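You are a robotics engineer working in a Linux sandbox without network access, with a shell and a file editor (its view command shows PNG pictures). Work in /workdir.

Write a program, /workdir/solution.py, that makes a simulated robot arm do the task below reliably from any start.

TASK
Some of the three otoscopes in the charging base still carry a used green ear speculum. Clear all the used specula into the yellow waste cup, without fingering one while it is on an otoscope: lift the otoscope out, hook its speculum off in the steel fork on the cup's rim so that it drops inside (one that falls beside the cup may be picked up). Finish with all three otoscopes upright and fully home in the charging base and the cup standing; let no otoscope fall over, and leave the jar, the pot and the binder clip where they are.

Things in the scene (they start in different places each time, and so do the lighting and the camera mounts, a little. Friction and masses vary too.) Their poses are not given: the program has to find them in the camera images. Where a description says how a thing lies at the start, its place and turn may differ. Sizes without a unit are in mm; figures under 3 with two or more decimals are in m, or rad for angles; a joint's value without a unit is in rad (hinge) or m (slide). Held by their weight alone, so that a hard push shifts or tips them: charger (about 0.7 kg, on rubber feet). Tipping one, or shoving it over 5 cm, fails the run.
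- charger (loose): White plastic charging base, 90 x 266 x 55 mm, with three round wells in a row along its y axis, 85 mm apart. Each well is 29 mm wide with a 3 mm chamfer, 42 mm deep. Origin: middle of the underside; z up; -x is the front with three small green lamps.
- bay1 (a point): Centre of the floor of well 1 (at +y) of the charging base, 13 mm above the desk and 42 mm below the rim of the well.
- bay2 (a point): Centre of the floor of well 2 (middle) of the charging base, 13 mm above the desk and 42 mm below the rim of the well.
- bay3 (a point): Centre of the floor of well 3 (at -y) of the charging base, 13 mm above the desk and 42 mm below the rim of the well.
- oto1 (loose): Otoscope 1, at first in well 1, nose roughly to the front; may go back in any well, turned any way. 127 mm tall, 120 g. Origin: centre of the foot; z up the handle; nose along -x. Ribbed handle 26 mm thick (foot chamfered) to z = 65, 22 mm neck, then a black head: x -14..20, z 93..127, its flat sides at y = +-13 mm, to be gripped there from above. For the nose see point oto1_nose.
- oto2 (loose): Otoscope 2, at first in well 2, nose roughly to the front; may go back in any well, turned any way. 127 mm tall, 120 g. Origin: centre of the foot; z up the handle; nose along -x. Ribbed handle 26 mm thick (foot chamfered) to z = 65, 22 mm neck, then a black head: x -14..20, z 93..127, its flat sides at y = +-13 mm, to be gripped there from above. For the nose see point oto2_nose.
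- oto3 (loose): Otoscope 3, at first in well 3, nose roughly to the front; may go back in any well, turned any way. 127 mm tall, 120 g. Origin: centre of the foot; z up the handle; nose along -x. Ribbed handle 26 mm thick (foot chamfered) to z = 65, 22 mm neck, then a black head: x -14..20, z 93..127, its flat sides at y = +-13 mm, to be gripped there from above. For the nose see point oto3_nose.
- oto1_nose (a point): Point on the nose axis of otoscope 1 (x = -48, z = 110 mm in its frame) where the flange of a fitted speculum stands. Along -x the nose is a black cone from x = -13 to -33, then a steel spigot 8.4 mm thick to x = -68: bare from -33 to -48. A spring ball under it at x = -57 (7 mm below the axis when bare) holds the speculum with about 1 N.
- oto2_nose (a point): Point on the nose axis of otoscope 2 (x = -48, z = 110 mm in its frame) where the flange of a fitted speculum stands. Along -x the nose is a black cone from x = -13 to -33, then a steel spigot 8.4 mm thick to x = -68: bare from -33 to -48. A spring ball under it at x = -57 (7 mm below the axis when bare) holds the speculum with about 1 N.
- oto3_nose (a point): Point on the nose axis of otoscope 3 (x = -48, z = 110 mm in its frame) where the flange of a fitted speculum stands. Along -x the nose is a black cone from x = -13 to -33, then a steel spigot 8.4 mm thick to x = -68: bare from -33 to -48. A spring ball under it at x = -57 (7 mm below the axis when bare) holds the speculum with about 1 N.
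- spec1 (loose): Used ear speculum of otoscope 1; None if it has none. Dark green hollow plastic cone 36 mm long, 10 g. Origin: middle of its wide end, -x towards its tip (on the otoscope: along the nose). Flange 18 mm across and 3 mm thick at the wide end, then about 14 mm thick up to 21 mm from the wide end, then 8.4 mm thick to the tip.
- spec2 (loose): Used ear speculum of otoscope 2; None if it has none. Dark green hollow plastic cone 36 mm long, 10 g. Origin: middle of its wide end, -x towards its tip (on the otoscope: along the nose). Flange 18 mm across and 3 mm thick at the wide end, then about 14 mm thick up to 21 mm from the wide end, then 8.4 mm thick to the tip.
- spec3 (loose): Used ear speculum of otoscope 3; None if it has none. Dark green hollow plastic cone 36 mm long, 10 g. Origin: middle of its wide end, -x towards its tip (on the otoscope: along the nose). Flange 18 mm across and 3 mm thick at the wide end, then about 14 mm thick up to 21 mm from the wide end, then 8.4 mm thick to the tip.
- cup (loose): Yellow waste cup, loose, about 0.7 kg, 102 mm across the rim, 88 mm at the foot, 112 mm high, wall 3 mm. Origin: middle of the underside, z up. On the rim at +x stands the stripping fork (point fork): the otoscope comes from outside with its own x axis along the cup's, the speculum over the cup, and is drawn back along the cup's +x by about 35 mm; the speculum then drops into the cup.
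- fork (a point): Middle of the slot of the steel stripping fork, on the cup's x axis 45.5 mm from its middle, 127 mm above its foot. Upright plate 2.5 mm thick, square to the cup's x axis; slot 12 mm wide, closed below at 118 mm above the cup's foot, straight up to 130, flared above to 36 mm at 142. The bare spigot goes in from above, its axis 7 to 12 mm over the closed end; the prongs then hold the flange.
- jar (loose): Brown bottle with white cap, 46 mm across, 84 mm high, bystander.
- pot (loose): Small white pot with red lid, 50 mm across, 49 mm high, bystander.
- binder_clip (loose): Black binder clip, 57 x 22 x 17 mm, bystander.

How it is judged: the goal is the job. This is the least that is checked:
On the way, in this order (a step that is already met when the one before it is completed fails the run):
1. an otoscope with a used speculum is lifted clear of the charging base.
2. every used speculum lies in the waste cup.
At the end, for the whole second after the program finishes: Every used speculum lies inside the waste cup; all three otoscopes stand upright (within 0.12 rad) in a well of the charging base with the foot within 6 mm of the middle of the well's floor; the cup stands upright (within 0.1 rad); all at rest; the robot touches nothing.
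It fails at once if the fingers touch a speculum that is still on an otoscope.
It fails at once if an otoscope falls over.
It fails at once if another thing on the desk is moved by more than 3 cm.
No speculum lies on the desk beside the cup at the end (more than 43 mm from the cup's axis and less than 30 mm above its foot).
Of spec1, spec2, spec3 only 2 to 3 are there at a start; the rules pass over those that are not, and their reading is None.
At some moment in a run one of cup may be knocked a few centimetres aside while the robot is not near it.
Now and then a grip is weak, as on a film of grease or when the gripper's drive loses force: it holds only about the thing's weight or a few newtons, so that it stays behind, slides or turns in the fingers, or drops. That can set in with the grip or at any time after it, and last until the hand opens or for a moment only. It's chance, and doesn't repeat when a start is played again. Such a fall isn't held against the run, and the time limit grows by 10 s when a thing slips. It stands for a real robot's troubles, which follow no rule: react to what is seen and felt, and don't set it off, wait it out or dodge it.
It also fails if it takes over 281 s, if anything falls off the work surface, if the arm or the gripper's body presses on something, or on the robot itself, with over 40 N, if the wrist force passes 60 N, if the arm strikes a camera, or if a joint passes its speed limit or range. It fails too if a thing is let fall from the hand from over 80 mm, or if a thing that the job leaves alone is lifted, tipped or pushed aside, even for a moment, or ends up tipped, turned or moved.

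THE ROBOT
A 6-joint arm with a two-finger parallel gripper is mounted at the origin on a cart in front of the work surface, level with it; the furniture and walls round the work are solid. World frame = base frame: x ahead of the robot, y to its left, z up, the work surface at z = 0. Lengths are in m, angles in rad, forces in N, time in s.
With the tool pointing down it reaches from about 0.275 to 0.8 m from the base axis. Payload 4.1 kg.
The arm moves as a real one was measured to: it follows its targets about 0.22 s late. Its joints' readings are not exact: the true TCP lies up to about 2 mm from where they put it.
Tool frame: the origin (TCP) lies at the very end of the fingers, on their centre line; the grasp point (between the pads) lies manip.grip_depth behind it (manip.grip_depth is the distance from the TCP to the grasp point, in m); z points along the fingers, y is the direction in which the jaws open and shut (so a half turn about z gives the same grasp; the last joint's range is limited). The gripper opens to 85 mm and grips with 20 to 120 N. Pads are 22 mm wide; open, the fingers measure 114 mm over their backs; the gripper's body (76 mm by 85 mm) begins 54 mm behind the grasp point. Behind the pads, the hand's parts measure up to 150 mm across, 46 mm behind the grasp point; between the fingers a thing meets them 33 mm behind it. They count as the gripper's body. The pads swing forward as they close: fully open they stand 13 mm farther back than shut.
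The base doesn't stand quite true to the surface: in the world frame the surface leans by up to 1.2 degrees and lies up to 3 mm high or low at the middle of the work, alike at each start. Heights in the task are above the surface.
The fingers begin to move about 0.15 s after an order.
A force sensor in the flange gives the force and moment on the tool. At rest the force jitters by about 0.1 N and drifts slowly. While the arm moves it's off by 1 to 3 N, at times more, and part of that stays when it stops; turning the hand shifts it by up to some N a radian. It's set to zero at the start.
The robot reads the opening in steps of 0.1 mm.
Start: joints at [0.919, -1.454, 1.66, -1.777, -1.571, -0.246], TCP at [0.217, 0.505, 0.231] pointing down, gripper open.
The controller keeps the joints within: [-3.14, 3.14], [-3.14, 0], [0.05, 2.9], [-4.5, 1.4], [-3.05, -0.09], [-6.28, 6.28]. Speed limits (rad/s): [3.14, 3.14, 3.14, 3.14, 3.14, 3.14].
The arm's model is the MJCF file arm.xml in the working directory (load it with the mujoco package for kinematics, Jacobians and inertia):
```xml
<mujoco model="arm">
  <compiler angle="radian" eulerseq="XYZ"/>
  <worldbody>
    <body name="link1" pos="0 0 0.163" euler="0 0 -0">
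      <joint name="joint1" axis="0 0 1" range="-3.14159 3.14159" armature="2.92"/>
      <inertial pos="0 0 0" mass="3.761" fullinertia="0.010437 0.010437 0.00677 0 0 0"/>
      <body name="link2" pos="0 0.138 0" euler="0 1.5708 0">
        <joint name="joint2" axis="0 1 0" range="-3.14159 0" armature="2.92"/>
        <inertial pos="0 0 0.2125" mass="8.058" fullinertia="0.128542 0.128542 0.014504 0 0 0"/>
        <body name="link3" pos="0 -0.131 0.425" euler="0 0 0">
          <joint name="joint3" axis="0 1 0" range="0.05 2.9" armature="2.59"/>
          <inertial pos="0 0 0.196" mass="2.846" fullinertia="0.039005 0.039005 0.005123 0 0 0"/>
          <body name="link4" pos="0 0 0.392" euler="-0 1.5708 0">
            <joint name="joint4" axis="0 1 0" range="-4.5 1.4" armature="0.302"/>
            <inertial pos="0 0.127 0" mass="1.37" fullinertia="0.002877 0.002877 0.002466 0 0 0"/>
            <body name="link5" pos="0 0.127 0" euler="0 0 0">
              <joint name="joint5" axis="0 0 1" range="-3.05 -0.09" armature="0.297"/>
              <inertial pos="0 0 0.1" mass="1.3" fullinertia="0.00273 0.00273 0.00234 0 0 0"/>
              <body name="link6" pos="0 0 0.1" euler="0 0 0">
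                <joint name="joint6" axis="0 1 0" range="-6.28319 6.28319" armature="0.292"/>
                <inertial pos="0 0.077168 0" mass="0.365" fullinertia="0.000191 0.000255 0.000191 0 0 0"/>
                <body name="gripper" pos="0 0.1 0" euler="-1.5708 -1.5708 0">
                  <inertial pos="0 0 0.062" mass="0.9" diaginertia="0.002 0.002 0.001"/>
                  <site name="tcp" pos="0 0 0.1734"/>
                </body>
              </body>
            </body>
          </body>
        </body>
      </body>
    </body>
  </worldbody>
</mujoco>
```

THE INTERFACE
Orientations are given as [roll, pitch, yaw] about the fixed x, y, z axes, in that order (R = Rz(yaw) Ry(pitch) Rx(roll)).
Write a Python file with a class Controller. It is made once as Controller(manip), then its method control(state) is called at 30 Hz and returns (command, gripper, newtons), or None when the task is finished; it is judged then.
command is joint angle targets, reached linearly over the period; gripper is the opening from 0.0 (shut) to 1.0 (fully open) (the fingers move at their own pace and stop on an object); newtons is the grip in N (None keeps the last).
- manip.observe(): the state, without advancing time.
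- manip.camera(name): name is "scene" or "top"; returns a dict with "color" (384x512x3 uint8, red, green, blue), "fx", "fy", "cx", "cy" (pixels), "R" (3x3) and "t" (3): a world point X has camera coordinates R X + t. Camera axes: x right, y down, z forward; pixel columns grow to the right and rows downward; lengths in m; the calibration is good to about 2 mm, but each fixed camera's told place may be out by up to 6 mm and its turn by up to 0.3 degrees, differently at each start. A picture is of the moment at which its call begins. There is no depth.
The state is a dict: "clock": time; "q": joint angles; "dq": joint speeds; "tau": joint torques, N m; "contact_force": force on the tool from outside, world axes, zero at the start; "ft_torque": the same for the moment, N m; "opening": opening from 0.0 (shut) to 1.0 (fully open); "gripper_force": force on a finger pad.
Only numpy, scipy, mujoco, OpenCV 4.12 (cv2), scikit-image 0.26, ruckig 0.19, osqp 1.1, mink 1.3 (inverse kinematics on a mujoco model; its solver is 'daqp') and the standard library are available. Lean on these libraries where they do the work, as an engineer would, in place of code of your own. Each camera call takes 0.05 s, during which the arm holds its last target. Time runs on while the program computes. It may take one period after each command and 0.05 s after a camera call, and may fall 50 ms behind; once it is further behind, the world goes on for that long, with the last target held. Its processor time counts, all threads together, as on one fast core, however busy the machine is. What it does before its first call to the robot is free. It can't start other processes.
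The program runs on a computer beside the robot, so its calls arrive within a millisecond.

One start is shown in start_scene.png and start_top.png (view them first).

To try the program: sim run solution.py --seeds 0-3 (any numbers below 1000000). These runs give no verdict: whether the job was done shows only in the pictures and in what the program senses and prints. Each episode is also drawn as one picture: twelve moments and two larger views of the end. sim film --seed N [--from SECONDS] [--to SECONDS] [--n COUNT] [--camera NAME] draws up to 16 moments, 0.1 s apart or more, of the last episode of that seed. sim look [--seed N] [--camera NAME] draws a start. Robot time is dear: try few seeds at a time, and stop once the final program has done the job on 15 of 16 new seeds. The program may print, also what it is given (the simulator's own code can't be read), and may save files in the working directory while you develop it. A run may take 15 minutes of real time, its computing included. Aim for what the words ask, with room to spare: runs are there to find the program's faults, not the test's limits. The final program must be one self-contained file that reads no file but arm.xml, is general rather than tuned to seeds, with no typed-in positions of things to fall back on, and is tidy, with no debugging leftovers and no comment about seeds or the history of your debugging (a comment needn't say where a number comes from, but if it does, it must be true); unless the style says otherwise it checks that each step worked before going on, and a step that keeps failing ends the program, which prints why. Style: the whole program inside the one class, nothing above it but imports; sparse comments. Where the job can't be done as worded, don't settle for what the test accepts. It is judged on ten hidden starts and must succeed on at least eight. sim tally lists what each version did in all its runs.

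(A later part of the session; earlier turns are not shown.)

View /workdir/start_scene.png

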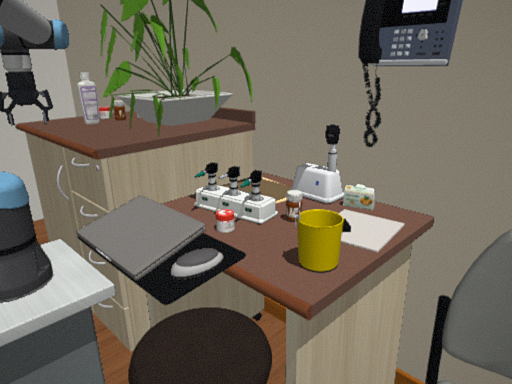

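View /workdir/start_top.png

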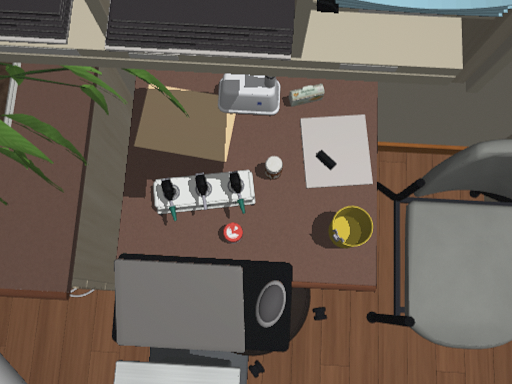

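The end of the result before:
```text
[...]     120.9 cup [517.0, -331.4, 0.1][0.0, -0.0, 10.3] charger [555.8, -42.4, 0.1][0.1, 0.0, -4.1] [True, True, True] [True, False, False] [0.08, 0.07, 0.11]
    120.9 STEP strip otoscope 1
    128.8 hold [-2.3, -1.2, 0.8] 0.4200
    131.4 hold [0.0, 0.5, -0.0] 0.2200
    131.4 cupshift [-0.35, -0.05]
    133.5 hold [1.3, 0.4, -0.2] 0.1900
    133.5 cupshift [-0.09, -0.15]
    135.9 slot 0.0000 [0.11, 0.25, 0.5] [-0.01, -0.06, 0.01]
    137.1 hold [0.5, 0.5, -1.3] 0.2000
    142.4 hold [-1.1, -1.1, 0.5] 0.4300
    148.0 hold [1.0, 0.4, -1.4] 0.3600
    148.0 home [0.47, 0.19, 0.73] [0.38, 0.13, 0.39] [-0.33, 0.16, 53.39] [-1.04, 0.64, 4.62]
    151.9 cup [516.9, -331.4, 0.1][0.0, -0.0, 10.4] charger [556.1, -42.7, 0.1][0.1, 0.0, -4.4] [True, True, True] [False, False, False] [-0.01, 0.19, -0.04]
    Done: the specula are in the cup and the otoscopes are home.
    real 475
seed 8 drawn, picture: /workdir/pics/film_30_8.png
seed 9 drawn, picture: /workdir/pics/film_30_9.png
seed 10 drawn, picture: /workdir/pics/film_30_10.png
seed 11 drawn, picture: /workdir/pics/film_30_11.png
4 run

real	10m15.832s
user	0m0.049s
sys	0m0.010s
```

View /workdir/pics/film_30_9.png

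View /workdir/runs/46224/sheet.jpg

```bash
cd /workdir; sim tally | tail -2; cat > dev/ev.py <<'E'
import numpy as np,glob,sys
np.set_printoptions(suppress=True,linewidth=250,precision=1)
for f in ([f'runs/{t}/log.npy' for t in sys.argv[1:]] or glob.glob('runs/*/log.npy')):
    L=np.load(f); last=-9
    for i in range(20,len(L)-30):
        if L[i,9]==0 and L[i-3:i,8].max()>.9*min(50,L[i,10]) and L[i,8]<.7*min(50,L[i,10]) and L[i,0]>last+1 and L[i,0]>27:
            last=L[i,0]; print(f,round(last,1),L[i,11:]*1000,'\n  F',L[i-1:i+30,8],'\n  o',L[i-1:i+30:3,7])
E
python dev/ev.py
```

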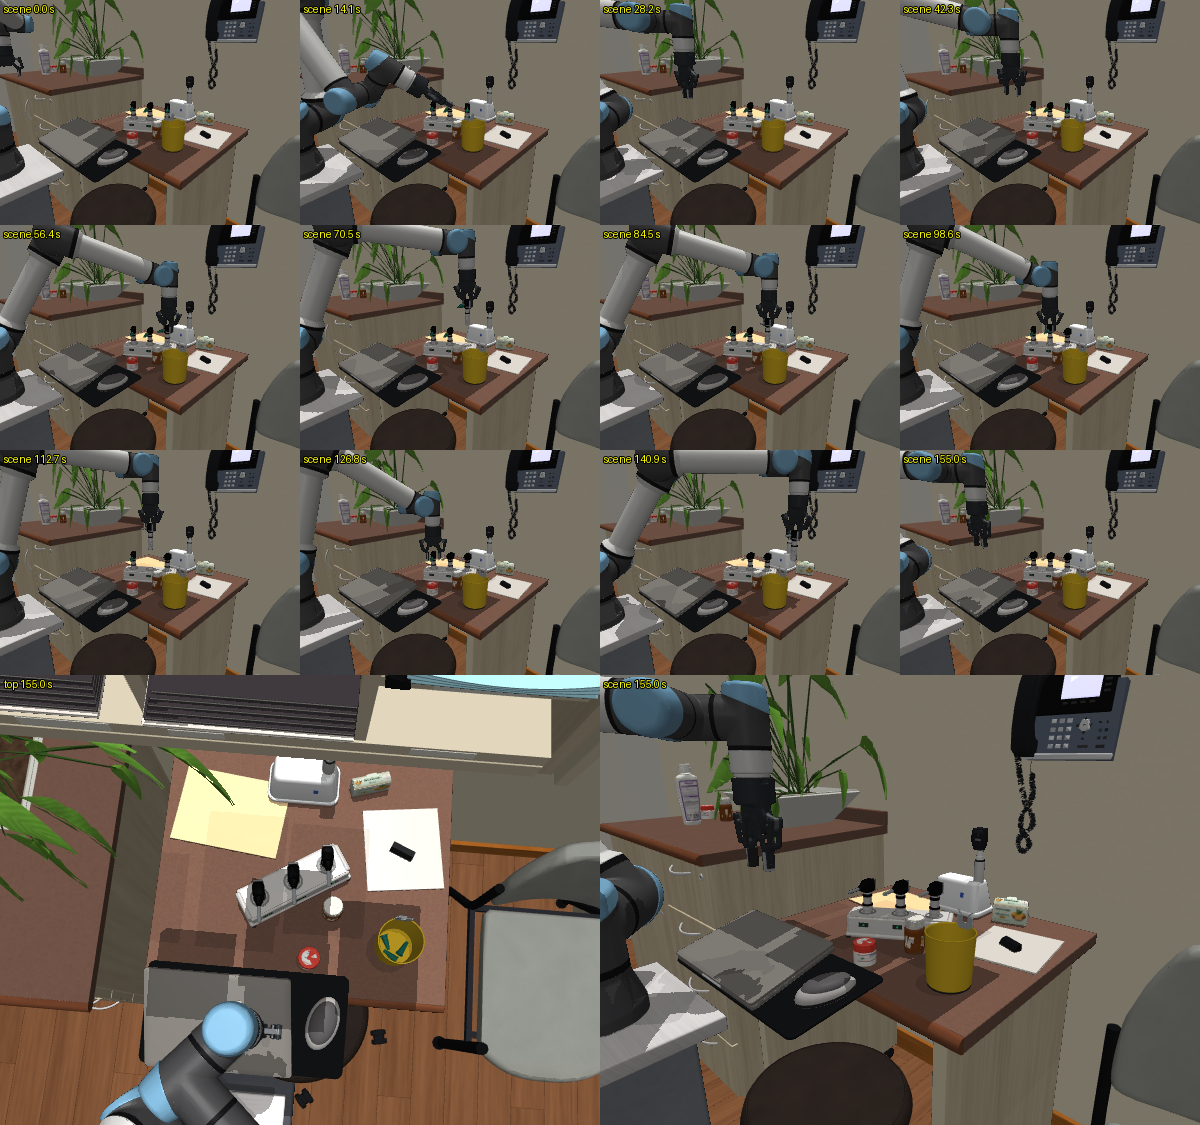

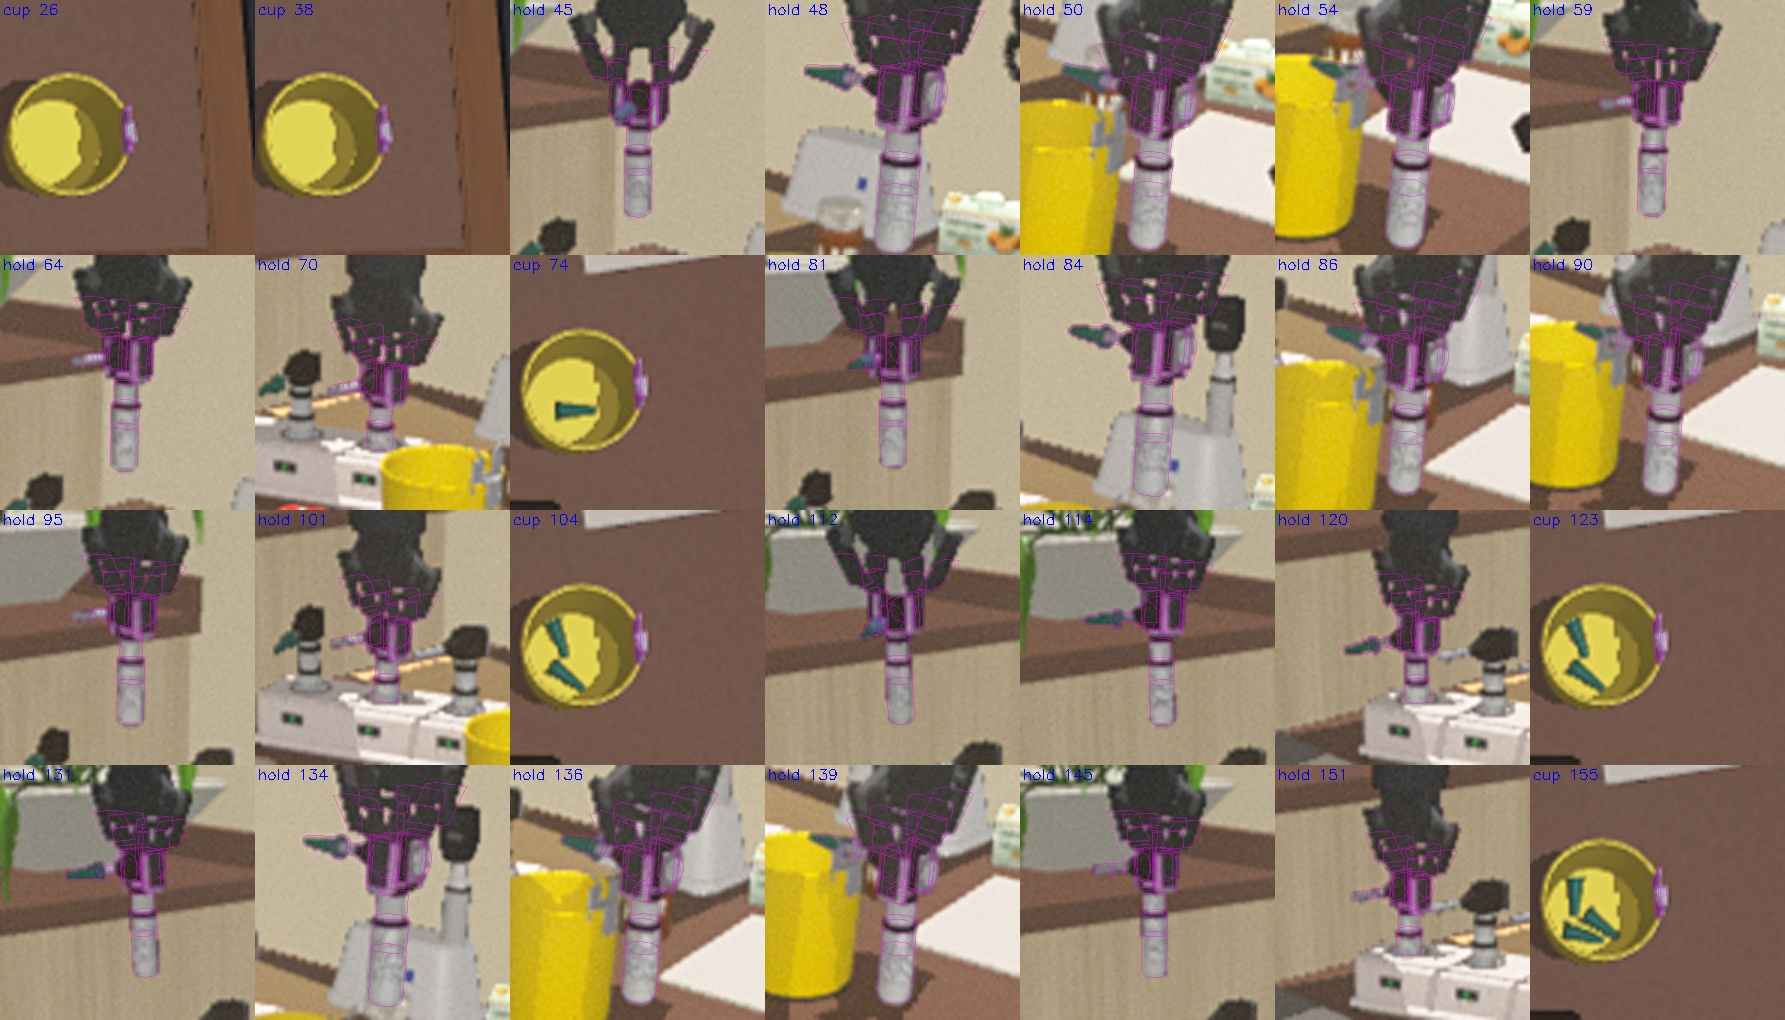

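```text
version 9, dev/dbgsol.py: 4 runs, on seeds 8-11; peak wrist force 24 N, highest fall 105 mm, largest shift of a thing to be left alone 0 mm
The program as it stands hasn't run.
runs/69060/log.npy 41.3 [ 542.6 -372.    92.7] 
  F [25.  17.2 15.3 14.7 14.5 14.5 14.5 14.5 14.5 14.4 14.4 14.4 14.4 14.4 14.4 14.4 14.4  0.4  0.   0.   0.   0.   0.   0.   0.   0.   0.   0.   0.   0.   0. ] 
  o [ 2.4  2.6  2.7  2.7  2.7  2.7  8.5 22.9 23.8 23.8 23.8]
runs/58041/log.npy 97.6 [ 625.7 -137.5  102.5] 
  F [52.  26.9  9.   6.   5.4  5.2  5.1  5.1 55.7 55.7 55.7 55.7 55.7 55.7 55.7 55.7 55.7 55.7 55.7 55.7 55.7 55.7 55.7 55.7 55.7 55.7 55.7 55.7 55.7 55.7 55.7] 
  o [25.3 25.9 25.9 25.3 25.3 25.3 25.3 25.3 25.3 25.3 25.3]
runs/50137/log.npy 70.6 [ 606.3 -309.   244.4] 
  F [ 52.3  27.   10.8   8.3  56.4  56.4  56.4  56.4  56.4  56.4  56.4  56.4  56.4  56.4 101.9 101.9 101.9 101.9 101.9 101.9 101.9 101.9 101.9 101.9 101.9 101.9 101.9 101.9 101.9 101.9 101.9] 
  o [25.3 25.8 25.3 25.3 25.3 24.8 24.8 24.8 24.8 24.8 24.8]
runs/50137/log.npy 148.4 [560.8  63.4 101.7] 
  F [53.  27.2 16.5 14.4 13.9 13.7 13.6 13.6 13.6 13.6 13.6 13.2 12.7 12.2 11.6 11.1 10.6 10.1  9.7 11.2 12.8 13.4 13.5 13.5 13.5 13.5 13.5 13.5 13.5 13.5 13.5] 
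  o [25.3 25.8 25.8 25.8 25.8 25.8 25.8 25.6 25.6 25.6 25.6]
runs/46224/log.npy 31.7 [ 619.5 -117.8  102.2] 
  F [52.7 27.   8.5  4.5  3.8  3.6  3.6  3.5  3.5  3.5  3.5  3.3  3.2  3.1  2.9  2.8  2.7  2.6  2.6  3.2  3.4  3.5  3.5  3.5  3.5  3.5  3.5  3.5  3.5  3.5  3.5] 
  o [25.3 25.9 25.9 25.9 25.9 25.9 25.9 25.9 25.8 25.8 25.8]
runs/46224/log.npy 111.0 [553.5  40.7 224.2] 
  F [ 53.   27.   13.5  11.1  10.6  56.7  56.7  56.7  56.7  56.7  56.7  56.7  56.7  56.7  56.7  56.7  56.7  56.7  56.7  56.7  56.7  56.7  56.7  56.7  56.7  56.7  56.7  56.7 102.  102.  102. ] 
  o [25.3 25.8 25.3 25.3 25.3 25.3 25.3 25.3 25.3 25.3 24.7]
runs/38514/log.npy 77.4 [ 561.6 -161.3  100.4] 
  F [41.3 22.5 17.2 16.  15.7 15.6 15.6 15.5 15.4 15.4 15.4 15.4 15.4 15.4 15.4 15.4 15.4 15.4 15.4 15.4 15.4 15.4 15.4 15.4 15.4 15.4 15.4 15.4 15.4 15.4 15.4] 
  o [25.4 25.8 25.8 25.8 25.8 25.8 25.8 25.8 25.8 25.8 25.8]
```

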